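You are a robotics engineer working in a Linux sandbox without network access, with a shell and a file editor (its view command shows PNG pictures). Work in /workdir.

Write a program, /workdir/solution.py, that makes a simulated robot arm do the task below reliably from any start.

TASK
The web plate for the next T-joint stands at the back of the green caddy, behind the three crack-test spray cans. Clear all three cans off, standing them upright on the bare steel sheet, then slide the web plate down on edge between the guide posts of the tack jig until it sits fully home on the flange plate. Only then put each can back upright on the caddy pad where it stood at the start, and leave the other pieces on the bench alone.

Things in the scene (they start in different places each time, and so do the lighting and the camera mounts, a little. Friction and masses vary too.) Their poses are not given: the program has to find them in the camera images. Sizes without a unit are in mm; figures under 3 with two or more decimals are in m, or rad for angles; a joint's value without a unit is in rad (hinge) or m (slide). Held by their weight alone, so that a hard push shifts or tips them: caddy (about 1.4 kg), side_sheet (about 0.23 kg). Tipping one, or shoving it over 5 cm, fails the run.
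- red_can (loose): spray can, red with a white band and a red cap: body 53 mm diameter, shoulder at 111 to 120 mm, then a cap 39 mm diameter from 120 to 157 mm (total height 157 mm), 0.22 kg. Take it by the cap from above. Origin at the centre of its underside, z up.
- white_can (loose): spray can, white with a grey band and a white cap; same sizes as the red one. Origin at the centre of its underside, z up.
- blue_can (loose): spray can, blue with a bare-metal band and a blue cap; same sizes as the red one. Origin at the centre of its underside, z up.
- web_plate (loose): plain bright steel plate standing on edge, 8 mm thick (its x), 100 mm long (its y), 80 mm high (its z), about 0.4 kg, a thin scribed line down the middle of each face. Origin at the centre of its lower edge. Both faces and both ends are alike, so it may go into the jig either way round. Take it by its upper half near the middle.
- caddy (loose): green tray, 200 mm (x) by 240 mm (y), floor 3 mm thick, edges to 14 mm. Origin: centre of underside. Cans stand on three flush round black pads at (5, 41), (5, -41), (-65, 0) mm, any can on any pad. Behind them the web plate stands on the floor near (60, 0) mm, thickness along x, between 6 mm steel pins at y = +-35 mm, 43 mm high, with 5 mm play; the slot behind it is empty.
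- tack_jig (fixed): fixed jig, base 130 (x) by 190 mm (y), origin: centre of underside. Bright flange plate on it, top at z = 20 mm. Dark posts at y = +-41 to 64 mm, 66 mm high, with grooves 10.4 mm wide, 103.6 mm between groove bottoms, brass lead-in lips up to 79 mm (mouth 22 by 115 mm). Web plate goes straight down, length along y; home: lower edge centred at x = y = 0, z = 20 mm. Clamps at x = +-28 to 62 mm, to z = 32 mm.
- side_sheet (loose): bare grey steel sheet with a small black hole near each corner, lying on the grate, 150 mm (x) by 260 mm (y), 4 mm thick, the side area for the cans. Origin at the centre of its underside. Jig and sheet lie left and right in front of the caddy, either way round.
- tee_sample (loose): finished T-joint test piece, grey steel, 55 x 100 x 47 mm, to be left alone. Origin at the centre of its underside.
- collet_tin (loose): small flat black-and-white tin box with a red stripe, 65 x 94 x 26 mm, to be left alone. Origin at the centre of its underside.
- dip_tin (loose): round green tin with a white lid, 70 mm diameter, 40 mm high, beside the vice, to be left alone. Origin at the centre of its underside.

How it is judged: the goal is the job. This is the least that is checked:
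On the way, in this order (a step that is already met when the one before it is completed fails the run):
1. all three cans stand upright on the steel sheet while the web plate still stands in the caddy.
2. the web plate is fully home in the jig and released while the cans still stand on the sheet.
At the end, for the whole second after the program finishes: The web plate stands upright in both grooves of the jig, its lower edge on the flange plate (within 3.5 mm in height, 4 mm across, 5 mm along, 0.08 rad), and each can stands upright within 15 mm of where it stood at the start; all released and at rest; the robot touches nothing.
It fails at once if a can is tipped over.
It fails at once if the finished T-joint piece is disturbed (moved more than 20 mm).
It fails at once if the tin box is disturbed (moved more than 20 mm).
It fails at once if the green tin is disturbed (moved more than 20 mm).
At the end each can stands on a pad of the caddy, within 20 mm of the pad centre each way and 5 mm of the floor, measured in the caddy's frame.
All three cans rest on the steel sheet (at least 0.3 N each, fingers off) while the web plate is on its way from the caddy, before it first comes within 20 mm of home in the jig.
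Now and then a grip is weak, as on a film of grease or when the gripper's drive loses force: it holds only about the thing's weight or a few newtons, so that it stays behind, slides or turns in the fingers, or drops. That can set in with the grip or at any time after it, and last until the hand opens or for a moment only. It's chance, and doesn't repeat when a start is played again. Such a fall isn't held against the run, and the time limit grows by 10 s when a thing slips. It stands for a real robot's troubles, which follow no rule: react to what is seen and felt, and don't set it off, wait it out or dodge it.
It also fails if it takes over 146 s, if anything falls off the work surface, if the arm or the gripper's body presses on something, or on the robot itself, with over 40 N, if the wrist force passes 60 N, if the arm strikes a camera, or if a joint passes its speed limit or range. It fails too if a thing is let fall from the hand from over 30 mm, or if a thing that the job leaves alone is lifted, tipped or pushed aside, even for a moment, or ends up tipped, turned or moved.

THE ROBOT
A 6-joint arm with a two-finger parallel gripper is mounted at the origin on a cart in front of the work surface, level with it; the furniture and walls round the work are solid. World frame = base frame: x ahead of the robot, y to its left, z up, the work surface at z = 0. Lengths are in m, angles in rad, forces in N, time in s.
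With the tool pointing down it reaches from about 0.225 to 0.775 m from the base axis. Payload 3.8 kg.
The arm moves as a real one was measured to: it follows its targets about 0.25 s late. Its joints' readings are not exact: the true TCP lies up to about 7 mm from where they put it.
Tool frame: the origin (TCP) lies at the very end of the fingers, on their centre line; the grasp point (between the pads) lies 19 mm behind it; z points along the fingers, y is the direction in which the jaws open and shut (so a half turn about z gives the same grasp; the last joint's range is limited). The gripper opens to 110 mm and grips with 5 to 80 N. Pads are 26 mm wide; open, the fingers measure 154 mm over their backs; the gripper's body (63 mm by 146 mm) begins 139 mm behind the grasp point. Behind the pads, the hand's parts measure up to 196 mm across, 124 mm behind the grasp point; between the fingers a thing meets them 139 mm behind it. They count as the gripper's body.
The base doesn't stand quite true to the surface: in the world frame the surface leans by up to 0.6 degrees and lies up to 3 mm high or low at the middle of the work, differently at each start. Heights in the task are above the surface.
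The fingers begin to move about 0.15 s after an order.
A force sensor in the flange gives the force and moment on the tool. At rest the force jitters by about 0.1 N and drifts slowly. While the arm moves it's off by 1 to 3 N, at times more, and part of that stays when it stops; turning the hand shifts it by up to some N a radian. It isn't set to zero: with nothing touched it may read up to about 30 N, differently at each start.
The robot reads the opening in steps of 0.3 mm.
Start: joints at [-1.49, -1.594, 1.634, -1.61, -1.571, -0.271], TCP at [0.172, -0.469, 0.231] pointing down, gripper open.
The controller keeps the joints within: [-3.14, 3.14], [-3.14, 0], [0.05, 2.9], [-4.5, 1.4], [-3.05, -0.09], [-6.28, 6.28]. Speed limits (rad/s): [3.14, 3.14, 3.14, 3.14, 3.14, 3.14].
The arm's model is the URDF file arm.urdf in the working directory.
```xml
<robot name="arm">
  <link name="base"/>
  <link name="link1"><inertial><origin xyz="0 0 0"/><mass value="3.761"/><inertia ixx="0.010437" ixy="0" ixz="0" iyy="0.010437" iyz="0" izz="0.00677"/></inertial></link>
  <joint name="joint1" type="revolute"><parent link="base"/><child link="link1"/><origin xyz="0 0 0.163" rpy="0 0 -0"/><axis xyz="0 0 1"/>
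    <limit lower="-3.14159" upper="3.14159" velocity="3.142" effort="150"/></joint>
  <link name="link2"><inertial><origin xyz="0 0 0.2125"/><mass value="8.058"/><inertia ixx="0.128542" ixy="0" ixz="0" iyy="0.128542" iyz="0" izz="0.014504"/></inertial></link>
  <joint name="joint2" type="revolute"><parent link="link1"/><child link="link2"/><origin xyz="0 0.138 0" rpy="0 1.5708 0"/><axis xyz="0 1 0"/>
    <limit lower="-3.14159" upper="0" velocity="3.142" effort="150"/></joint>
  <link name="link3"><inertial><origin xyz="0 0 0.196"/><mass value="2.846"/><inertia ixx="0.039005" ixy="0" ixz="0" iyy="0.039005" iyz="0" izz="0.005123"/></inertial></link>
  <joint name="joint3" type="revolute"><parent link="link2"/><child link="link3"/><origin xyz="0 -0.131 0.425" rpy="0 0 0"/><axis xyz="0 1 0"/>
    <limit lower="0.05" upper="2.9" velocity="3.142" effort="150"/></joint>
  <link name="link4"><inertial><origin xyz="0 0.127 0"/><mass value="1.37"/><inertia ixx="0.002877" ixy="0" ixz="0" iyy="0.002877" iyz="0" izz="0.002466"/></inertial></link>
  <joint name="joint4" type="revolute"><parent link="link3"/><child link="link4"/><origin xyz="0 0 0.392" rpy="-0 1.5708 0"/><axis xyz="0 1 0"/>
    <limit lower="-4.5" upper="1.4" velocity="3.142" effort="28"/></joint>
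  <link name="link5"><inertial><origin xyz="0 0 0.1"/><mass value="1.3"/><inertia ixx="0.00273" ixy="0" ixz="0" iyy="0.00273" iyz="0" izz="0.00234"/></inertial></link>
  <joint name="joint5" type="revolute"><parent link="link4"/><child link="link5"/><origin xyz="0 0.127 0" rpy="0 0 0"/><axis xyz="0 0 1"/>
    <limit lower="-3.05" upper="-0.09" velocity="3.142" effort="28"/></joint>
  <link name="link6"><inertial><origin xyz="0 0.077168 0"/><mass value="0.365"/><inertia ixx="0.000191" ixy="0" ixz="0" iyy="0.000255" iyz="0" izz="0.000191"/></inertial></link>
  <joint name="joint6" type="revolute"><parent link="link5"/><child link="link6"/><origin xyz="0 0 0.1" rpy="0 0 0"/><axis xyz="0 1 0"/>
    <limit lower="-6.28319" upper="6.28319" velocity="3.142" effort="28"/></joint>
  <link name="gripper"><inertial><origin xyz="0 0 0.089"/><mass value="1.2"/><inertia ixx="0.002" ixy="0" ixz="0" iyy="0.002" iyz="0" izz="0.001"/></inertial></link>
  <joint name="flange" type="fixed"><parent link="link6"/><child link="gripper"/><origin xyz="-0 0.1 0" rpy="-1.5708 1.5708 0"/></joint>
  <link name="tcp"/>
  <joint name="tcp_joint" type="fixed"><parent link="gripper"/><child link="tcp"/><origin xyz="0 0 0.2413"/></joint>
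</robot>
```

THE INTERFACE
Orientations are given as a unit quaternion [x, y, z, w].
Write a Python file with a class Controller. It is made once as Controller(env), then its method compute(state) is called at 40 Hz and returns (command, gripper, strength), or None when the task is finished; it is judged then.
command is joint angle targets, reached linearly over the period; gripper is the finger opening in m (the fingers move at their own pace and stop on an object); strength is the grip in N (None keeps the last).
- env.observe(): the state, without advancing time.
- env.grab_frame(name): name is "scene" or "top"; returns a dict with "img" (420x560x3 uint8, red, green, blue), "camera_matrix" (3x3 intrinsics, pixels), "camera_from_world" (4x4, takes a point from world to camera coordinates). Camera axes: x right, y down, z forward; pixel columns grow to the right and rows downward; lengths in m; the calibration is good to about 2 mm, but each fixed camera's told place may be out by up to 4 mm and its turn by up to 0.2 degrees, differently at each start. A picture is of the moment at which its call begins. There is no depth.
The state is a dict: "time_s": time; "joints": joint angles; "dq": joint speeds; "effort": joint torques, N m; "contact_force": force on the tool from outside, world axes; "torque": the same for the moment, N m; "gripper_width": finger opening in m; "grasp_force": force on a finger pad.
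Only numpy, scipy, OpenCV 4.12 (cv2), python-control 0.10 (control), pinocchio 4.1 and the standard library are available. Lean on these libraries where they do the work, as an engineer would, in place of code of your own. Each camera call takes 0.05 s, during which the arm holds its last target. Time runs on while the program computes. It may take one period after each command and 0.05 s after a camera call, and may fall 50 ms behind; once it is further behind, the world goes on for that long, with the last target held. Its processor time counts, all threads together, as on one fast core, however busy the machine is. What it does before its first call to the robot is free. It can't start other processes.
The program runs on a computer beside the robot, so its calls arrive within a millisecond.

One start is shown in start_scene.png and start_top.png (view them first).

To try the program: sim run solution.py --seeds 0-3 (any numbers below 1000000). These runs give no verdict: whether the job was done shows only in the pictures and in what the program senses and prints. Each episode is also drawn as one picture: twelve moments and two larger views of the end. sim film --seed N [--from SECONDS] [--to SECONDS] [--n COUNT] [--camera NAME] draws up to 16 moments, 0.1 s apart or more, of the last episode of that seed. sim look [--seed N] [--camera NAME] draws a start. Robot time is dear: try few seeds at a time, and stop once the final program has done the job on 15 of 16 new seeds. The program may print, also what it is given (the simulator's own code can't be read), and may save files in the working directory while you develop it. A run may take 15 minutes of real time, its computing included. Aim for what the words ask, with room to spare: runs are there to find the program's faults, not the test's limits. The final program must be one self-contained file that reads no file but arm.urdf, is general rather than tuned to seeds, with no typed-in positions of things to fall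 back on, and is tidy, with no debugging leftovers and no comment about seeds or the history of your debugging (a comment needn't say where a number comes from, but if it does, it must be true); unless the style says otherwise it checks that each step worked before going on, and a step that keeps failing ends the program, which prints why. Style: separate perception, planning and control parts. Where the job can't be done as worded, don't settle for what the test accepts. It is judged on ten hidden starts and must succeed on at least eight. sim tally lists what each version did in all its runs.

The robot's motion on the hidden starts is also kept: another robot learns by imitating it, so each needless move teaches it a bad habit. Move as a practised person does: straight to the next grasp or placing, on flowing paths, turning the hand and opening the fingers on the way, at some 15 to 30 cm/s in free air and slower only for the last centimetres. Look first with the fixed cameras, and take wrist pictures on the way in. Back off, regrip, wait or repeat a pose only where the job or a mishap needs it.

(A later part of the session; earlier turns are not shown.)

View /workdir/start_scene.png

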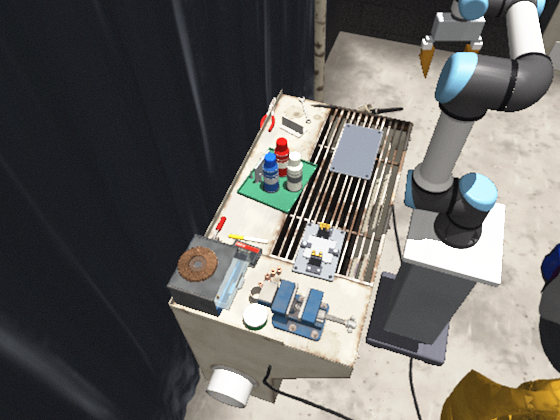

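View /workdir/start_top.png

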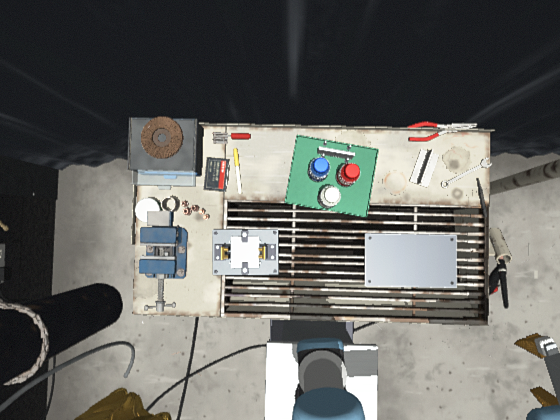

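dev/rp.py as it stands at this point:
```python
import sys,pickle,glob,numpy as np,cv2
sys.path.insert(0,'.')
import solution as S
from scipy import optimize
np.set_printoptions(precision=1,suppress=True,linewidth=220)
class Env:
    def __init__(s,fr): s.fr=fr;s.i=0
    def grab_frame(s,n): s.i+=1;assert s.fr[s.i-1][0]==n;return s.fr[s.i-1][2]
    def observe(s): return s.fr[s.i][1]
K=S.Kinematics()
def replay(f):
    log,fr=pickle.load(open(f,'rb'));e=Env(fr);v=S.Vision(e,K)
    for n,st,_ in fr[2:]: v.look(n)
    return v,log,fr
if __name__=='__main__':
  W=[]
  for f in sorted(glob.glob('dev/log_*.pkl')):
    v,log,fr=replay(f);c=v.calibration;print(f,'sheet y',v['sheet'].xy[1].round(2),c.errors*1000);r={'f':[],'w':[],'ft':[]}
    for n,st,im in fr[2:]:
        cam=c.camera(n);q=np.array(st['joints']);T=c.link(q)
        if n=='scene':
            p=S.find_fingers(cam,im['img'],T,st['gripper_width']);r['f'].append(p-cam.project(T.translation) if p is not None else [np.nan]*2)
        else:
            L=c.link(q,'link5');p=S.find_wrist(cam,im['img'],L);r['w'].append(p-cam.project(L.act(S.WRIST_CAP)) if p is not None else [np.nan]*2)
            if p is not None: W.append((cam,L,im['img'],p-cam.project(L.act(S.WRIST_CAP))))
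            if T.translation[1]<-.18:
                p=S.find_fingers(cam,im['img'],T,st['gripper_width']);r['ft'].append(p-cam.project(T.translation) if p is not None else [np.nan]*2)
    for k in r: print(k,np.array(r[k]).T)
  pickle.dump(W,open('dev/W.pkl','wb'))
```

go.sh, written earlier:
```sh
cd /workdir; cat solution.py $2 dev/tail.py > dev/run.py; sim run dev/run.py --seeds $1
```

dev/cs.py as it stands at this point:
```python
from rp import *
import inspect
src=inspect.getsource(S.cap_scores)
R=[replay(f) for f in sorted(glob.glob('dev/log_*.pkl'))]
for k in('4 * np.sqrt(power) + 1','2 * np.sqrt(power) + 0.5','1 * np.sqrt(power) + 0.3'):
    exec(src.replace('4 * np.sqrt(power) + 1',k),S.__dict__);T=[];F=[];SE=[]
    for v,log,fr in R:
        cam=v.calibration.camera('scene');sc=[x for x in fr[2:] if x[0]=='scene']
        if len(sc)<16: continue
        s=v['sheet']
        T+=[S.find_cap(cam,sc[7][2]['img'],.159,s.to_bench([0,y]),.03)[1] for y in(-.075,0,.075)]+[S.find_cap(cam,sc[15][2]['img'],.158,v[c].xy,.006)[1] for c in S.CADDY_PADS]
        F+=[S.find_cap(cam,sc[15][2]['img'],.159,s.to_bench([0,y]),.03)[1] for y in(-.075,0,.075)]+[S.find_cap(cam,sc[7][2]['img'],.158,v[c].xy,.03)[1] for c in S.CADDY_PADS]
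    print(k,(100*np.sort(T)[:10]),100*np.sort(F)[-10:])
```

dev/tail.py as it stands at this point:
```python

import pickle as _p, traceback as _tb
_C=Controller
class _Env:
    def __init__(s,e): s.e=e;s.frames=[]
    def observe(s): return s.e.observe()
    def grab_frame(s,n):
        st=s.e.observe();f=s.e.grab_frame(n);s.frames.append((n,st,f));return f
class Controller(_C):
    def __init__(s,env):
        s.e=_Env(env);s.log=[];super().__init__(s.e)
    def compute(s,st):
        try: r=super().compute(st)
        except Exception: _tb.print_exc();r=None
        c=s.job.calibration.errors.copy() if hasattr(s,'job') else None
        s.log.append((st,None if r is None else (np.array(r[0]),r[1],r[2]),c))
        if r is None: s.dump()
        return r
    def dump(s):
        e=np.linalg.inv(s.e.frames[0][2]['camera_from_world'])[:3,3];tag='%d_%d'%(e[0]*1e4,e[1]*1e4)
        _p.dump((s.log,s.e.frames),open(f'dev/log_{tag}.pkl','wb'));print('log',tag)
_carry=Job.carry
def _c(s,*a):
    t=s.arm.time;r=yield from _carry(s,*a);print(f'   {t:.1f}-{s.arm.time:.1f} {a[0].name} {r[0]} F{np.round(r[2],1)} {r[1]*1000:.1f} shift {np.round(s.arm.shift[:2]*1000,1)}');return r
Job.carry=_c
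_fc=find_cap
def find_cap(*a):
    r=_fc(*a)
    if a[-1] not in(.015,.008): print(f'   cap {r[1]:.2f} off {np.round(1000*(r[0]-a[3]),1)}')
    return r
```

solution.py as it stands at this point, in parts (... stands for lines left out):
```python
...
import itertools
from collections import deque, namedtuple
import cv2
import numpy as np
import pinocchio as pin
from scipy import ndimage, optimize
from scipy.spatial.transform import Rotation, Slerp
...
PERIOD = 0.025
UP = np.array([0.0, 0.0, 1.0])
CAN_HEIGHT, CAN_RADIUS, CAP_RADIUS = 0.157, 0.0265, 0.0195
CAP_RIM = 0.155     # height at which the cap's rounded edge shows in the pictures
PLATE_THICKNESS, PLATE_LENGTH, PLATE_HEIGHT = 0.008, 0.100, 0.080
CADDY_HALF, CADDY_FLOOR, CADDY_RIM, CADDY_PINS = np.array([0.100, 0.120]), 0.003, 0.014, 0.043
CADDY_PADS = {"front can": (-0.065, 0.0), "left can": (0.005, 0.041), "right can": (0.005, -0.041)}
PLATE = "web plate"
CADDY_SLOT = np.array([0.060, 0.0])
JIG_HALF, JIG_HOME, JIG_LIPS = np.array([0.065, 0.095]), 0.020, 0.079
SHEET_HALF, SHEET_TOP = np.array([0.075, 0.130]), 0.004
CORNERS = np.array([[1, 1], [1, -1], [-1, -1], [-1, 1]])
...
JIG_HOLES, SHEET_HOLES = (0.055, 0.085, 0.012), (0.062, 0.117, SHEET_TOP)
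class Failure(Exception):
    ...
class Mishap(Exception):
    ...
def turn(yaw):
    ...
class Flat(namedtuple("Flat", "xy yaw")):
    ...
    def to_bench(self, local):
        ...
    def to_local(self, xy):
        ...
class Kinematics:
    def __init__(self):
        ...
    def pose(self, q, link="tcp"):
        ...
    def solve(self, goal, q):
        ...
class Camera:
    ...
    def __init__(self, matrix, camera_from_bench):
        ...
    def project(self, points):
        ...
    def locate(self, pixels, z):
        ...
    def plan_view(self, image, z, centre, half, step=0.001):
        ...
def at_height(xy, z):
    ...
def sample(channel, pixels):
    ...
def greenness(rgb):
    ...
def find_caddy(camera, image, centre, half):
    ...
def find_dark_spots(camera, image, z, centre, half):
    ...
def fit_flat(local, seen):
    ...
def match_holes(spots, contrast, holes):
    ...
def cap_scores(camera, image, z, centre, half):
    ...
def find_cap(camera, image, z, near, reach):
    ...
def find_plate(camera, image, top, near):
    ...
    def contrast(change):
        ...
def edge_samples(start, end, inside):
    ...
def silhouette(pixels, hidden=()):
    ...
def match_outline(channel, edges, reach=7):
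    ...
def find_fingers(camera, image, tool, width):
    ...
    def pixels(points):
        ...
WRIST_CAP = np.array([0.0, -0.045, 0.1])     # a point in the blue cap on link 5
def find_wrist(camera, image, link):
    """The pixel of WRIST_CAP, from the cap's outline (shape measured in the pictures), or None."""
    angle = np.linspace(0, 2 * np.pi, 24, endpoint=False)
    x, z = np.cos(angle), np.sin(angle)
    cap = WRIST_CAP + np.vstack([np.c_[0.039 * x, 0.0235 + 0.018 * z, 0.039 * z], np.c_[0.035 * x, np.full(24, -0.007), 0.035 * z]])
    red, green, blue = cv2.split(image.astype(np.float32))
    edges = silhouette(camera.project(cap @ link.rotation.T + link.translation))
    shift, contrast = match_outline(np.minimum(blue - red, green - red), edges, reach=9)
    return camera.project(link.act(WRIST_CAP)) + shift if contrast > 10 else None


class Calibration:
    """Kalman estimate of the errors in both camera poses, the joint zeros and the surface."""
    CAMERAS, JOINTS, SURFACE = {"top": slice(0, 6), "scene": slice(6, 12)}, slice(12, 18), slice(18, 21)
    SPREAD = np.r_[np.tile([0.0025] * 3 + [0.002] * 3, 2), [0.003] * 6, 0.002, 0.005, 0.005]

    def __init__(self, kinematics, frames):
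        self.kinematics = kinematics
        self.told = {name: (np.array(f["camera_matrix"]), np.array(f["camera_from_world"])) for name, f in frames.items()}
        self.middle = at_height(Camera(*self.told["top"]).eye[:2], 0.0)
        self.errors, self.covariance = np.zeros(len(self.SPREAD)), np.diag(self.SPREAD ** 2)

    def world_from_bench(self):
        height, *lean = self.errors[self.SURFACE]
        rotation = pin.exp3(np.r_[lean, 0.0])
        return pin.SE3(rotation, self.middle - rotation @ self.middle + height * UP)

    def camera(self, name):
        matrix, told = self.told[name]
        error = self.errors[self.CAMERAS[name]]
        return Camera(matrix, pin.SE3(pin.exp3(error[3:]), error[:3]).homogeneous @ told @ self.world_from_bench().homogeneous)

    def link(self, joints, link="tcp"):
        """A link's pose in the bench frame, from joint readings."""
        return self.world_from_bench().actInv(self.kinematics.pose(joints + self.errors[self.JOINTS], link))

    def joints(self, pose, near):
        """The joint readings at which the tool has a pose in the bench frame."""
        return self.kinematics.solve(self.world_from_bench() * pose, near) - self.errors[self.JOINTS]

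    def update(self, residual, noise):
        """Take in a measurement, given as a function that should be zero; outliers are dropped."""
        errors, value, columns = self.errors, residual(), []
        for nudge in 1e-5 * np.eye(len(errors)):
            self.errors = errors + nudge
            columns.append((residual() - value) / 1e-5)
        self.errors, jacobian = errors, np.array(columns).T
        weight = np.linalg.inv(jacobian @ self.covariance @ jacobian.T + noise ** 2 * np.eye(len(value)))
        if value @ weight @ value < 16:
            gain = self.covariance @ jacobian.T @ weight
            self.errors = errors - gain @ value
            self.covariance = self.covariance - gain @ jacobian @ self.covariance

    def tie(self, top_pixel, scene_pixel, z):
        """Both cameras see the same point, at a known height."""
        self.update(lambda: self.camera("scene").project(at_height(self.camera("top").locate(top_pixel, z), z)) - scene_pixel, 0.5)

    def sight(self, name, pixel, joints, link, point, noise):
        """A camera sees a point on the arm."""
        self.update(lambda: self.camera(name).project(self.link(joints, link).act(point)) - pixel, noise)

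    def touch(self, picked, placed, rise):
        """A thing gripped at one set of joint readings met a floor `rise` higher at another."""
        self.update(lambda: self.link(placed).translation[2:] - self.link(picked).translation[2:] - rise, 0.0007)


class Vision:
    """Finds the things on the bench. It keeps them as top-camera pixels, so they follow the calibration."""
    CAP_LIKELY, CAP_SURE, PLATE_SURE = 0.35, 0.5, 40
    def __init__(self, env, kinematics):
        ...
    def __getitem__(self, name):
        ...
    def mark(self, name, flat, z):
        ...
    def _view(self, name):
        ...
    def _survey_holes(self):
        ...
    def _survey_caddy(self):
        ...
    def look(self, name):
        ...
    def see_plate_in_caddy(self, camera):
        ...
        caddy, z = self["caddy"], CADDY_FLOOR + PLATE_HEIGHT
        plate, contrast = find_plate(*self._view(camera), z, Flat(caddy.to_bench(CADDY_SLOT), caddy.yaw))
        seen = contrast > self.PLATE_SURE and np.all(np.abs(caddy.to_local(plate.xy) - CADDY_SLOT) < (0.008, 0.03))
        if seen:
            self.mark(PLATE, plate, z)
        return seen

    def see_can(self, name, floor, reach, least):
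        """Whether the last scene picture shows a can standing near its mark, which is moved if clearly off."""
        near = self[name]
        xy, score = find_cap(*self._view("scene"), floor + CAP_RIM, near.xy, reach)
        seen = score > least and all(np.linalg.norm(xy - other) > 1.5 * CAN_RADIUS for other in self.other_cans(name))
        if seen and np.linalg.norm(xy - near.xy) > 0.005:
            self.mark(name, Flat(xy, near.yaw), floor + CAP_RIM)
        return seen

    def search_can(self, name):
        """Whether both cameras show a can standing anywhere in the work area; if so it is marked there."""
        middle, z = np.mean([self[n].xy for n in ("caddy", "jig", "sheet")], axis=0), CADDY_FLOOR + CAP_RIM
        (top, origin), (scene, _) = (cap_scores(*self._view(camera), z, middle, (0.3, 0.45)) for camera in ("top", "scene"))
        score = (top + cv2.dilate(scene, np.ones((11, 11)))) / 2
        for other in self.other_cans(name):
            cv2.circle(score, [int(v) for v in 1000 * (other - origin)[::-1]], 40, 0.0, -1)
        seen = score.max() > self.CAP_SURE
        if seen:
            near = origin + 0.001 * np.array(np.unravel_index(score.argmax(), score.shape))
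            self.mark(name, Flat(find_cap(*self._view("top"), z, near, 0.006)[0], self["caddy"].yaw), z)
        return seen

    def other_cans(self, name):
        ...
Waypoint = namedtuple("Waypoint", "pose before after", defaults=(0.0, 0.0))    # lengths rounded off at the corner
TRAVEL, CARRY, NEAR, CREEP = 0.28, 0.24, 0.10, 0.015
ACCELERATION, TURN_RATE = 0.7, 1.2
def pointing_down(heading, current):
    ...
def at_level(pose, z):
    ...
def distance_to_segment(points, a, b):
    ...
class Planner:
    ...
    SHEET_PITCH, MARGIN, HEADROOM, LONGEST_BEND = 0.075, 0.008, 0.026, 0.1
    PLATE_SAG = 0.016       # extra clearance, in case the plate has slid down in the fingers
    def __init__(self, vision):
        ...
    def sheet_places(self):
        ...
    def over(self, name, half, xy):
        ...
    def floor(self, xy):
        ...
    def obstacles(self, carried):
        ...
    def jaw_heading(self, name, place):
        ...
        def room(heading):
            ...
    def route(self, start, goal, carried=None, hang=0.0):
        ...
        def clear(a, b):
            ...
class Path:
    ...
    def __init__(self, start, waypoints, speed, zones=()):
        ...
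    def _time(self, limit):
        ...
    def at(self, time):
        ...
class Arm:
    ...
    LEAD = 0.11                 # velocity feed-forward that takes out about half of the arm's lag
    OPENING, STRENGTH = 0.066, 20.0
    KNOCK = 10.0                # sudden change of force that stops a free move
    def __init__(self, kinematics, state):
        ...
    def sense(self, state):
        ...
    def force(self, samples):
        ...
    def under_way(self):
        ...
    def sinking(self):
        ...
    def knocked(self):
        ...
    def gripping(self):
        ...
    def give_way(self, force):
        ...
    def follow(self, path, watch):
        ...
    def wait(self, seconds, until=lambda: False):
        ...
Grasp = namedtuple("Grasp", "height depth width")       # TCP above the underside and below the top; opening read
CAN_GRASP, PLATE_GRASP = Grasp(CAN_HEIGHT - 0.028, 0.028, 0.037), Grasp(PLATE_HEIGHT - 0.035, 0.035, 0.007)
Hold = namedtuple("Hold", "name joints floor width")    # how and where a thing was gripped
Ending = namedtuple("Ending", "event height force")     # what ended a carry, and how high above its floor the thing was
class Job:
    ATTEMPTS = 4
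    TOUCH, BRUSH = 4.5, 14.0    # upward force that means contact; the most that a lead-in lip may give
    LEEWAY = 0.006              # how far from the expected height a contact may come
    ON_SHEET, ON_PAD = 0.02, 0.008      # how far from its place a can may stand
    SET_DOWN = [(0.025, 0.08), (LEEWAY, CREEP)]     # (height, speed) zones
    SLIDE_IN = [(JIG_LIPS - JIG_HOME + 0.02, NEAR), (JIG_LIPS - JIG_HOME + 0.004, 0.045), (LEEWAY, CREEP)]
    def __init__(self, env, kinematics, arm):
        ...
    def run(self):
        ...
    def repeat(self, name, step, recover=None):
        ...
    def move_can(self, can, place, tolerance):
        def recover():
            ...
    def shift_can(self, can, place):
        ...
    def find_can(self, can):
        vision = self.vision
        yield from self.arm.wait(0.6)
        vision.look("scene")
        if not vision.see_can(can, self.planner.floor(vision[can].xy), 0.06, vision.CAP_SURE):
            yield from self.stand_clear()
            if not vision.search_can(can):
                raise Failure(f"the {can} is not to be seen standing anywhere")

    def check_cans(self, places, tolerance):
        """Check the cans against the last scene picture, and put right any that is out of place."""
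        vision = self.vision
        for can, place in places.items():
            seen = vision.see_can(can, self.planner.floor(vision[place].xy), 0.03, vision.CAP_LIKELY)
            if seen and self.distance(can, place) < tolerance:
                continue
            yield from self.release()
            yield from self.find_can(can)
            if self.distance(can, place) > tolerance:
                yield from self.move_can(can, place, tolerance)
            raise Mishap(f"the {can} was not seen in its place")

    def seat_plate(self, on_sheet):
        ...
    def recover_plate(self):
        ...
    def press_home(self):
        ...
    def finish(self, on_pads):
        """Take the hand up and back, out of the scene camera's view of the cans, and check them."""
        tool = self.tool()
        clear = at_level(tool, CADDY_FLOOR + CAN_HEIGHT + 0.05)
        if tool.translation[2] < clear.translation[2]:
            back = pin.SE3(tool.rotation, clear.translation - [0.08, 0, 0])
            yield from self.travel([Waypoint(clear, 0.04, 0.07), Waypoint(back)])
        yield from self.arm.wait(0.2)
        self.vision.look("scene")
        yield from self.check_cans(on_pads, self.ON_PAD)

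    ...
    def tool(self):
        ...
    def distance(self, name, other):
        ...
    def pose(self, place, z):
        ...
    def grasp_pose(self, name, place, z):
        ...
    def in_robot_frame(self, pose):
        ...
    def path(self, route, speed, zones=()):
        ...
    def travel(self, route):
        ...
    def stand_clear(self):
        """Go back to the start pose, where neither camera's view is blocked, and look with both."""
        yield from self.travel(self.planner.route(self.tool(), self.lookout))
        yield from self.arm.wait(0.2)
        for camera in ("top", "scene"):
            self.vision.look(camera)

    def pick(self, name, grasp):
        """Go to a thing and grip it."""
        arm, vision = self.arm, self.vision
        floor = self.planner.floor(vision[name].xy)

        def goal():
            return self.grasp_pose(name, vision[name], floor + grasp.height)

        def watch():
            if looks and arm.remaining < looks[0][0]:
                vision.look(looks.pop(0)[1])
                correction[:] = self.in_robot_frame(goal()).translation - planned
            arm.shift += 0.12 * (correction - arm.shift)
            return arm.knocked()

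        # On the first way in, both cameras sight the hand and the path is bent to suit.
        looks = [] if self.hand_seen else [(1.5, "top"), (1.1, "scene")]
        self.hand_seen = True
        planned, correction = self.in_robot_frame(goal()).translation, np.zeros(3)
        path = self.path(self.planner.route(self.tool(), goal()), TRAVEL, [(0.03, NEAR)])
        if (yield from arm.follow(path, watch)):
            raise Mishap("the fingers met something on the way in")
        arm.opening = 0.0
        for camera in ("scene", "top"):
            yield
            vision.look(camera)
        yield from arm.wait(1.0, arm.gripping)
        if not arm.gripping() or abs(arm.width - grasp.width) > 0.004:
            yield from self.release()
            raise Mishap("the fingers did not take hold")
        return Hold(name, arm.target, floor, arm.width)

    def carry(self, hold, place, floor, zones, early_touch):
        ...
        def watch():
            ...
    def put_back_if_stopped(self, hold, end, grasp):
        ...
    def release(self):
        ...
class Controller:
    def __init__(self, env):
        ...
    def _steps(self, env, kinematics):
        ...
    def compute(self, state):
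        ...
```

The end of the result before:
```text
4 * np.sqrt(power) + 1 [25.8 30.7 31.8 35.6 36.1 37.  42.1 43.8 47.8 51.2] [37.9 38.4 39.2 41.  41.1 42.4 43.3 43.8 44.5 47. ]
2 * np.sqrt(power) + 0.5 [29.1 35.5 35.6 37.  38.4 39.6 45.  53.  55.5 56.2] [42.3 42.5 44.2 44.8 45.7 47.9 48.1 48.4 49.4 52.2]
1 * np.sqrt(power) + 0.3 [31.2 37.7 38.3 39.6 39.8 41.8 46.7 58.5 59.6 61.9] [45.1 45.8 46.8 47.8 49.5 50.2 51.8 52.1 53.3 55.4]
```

```bash
cd /workdir; cat > dev/cs.py <<'E'
from rp import *
R=[replay(f) for f in sorted(glob.glob('dev/log_*.pkl'))];T=[];F=[]
for v,log,fr in R:
    cam=v.calibration.camera('scene');sc=[x for x in fr[2:] if x[0]=='scene']
    if len(sc)<16: continue
    s=v['sheet'];sh=[s.to_bench([0,y]) for y in(-.075,0,.075)];pd=[v[c].xy for c in S.CADDY_PADS]
    for L,k,ps,r in((T,7,sh,.005),(T,15,pd,.005),(F,15,sh,.06),(F,7,pd,.06)):
        for p in ps:
            xy,q=S.find_cap(cam,sc[k][2]['img'],.158,p,r);im=cam.plan_view(sc[k][2]['img'],.158,xy,.05,.0005)[0].astype('u1')[::-1,::-1].copy()
            cv2.circle(im,(100,100),39,(255,0,255));cv2.putText(im,'%.2f'%q,(2,20),0,.7,(255,255,0),2);L.append((q,im))
T.sort(key=lambda a:a[0]);F.sort(key=lambda a:-a[0])
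cv2.imwrite('dev/a.png',np.vstack([np.hstack([a[1] for a in L[i:i+8]]) for L in(T,F) for i in(0,8)])[...,::-1])
E
python dev/cs.py
```

View /workdir/dev/a.png

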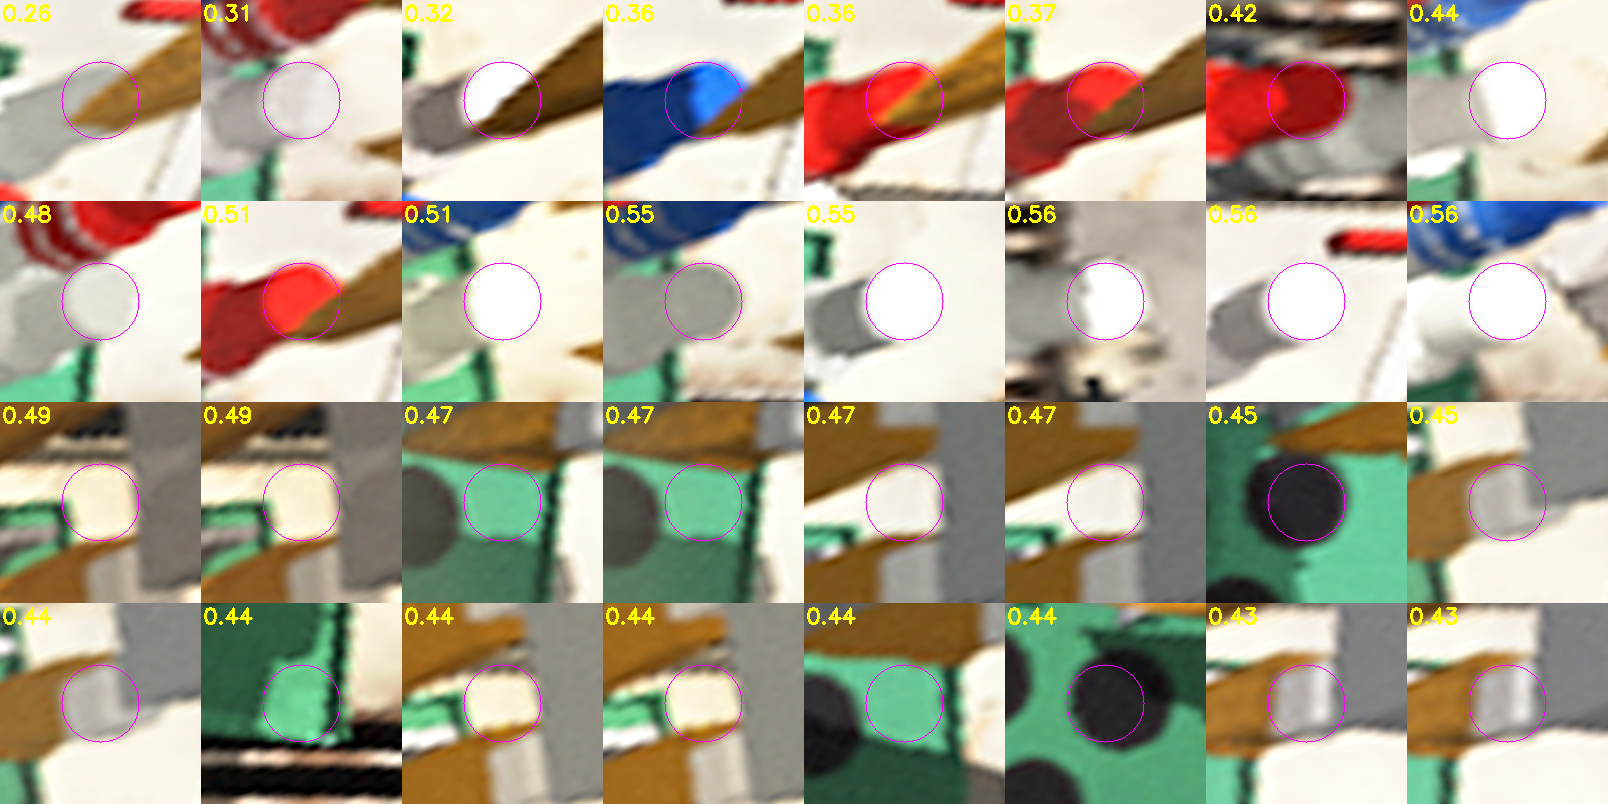

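```bash
cd /workdir; python - <<'E'
s=open('solution.py').read()
a=s.index("    def see_can(");b=s.index("    def search_can(")
s=s[:a]+'''    def see_can(self, name, floor, reach):
        """Whether either last picture shows a can standing near its mark, which is moved if clearly off."""
        near, z = self[name], floor + CAP_RIM

        def best(within):
            return max((find_cap(*self._view(camera), z, near.xy, within) for camera in self.images), key=lambda cap: cap[1])

        xy, score = best(reach)
        if score < self.CAP_SURE or np.linalg.norm(self.other_cans(name) - xy, axis=1).min() < 1.5 * CAN_RADIUS:
            return best(0.003)[1] > self.CAP_LIKELY
        if np.linalg.norm(xy - near.xy) > 0.005:
            self.mark(name, Flat(xy, near.yaw), z)
        return True

'''+s[b:]
s=s.replace("0.35, 0.5, 40","0.4, 0.55, 40").replace("seen = score.max() > self.CAP_SURE","seen = score.max() > (self.CAP_LIKELY + self.CAP_SURE) / 2")
s=s.replace("0.06, vision.CAP_SURE)","0.06)").replace("0.03, vision.CAP_LIKELY)","0.025)")
s=s.replace('''        yield from self.arm.wait(0.6)
        vision.look("scene")
''','''        yield from self.look_after(0.6)
''').replace('''        yield from self.arm.wait(0.2)
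        self.vision.look("scene")
        yield from self.check''','''        yield from self.look_after(0.15)
        yield from self.check''').replace('''        yield from self.arm.wait(0.2)
        for camera in ("top", "scene"):
            self.vision.look(camera)
''','''        yield from self.look_after(0.2)

    def look_after(self, seconds):
        yield from self.arm.wait(seconds)
        for camera in ("scene", "top"):
            yield
            self.vision.look(camera)
''').replace('''        for camera in ("scene", "top"):
            yield
            vision.look(camera)
        yield from arm.wait(1.0''','''        yield from self.look_after(0.0)
        yield from arm.wait(1.0''').replace("against the last scene picture","against the last pictures")
open('solution.py','w').write(s)
t=open('dev/tail.py').read().replace("if a[-1] not in(.015,.008):","if a[-1] not in(.015,.008) and (r[1]>.4):")
open('dev/tail.py','w').write(t)
E
cat > dev/inj.py <<'E'

# fault injection: PLAN maps carry number -> fault
_n=[0];_cy=Job.carry;_F={}
def _inj(s,hold,place,*a):
    k=_n[0];_n[0]+=1;f=PLAN.get(k);_F.clear()
    if f:
        print('   INJECT',k,f);_F.update(f=f,t=s.arm.time,w=hold.width)
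        if f[0]=='off': place=Flat(place.to_bench(f[1]),place.yaw)
    r=yield from _cy(s,hold,place,*a);_F.clear();return r
Job.carry=_inj
_pk=Job.pick
def _pick(s,name,g):
    f=PLAN.get(_n[0])
    if f and f[0]=='slid':
        h=yield from _pk(s,name,g._replace(height=g.height+f[1]));T=s.calibration.link(h.joints)
        return h._replace(joints=s.calibration.joints(at_level(T,T.translation[2]-f[1]),h.joints))
    return (yield from _pk(s,name,g))
Job.pick=_pick
_cmp=Controller.compute
def _compute(s,st):
    st=dict(st);f=_F.get('f');dt=st['time_s']-_F.get('t',0)
    if f and f[0]=='weak': st['grasp_force']=3.
    if f and f[0]=='open' and dt>f[1] and st['gripper_width']>_F['w']-.003: st['grasp_force']=20.
    r=_cmp(s,st)
    if r and f and f[0]=='open' and f[1]<=dt<f[2]: r=(r[0],_F['w']+.004,r[2])
    return r
Controller.compute=_compute
E
(echo "PLAN={0:('open',0,.6),2:('slid',.015),3:('weak',),6:('open',0,.55),7:('off',(.004,.004)),9:('slid',.02)}"; cat dev/inj.py) > dev/i1.py; sh dev/go.sh 15 dev/i1.py
```

```text
seed 15: ran (52.75 s)
  peaks (forces smoothed over 0.04 s; joint_speed as a share of its limit): {'wrist_N': 27.24, 'joint_speed': 0.28}
  printed:
       INJECT 0 ('open', 0, 0.6)
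       3.4-4.2 front can lost F[0. 0. 0.] 44.3 shift [0. 0.]
    4.5 s, front can: it slipped in the fingers
       cap 0.74 off [33.4 60. ]
       cap 0.76 off [32.2 59.3]
       6.7-9.4 front can touch F[1.4 1.1 8.5] -0.5 shift [0. 0.]
       INJECT 2 ('slid', 0.015)
       12.1-14.0 right can touch F[ 1.1  2.2 18.3] 13.2 shift [0. 0.]
    14.2 s, right can: it slipped in the fingers
       cap 0.60 off [3.2 1.7]
       cap 0.66 off [2.  1.2]
       INJECT 3 ('weak',)
       17.5-17.6 left can weak F[0. 0. 0.] -0.4 shift [0. 0.]
       17.6-18.9 left can touch F[-0.6  0.6  4.7] 0.2 shift [0. 0.]
    19.1 s, left can: the grip was weak
       cap 0.70 off [-1.   1.5]
       21.1-23.6 left can touch F[0.6 0.4 6.8] -0.6 shift [0. 0.]
       cap 0.63 off [3.7 4. ]
       cap 0.75 off [2.3 4.4]
       cap 0.64 off [3.9 1.6]
       cap 0.75 off [1.8 2.2]
       cap 0.72 off [1.8 4.3]
       INJECT 6 ('open', 0, 0.55)
       26.6-27.4 web plate lost F[0. 0. 0.] 98.1 shift [0. 0.]
    27.6 s, web plate: it slipped in the fingers
       cap 0.63 off [3.7 4. ]
       cap 0.76 off [2.3 4.3]
       cap 0.65 off [4.  1.5]
       cap 0.75 off [1.7 2.1]
       cap 0.72 off [1.9 4.3]
       INJECT 7 ('off', (0.004, 0.004))
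       29.4-33.7 web plate touch F[-3.9 -2.3  6.2] -0.8 shift [-0.9 -0.9]
       36.8-39.3 left can touch F[-2.4 -0.3  8.5] 0.6 shift [0. 0.]
       INJECT 9 ('slid', 0.02)
       42.0-43.8 right can touch F[-0.5  2.3 11.1] 19.7 shift [0. 0.]
    44.0 s, right can: it slipped in the fingers
       cap 0.48 off [-11.2  29. ]
       cap 0.45 off [0.4 1.2]
       47.3-49.9 front can touch F[-1.6 -0.2  4.5] -0.2 shift [0. 0.]
       cap 0.70 off [-1.1  0.5]
       cap 0.77 off [-1.4  2.4]
       cap 0.72 off [-1.6  0.2]
       cap 0.57 off [-0.1  0.3]
       cap 0.74 off [-1.   4.3]
    done: the plate was felt home and the cans are seen back on their pads
    log 4694_890
seed 15 drawn, picture: /workdir/pics/film_29_15.png
1 run
```

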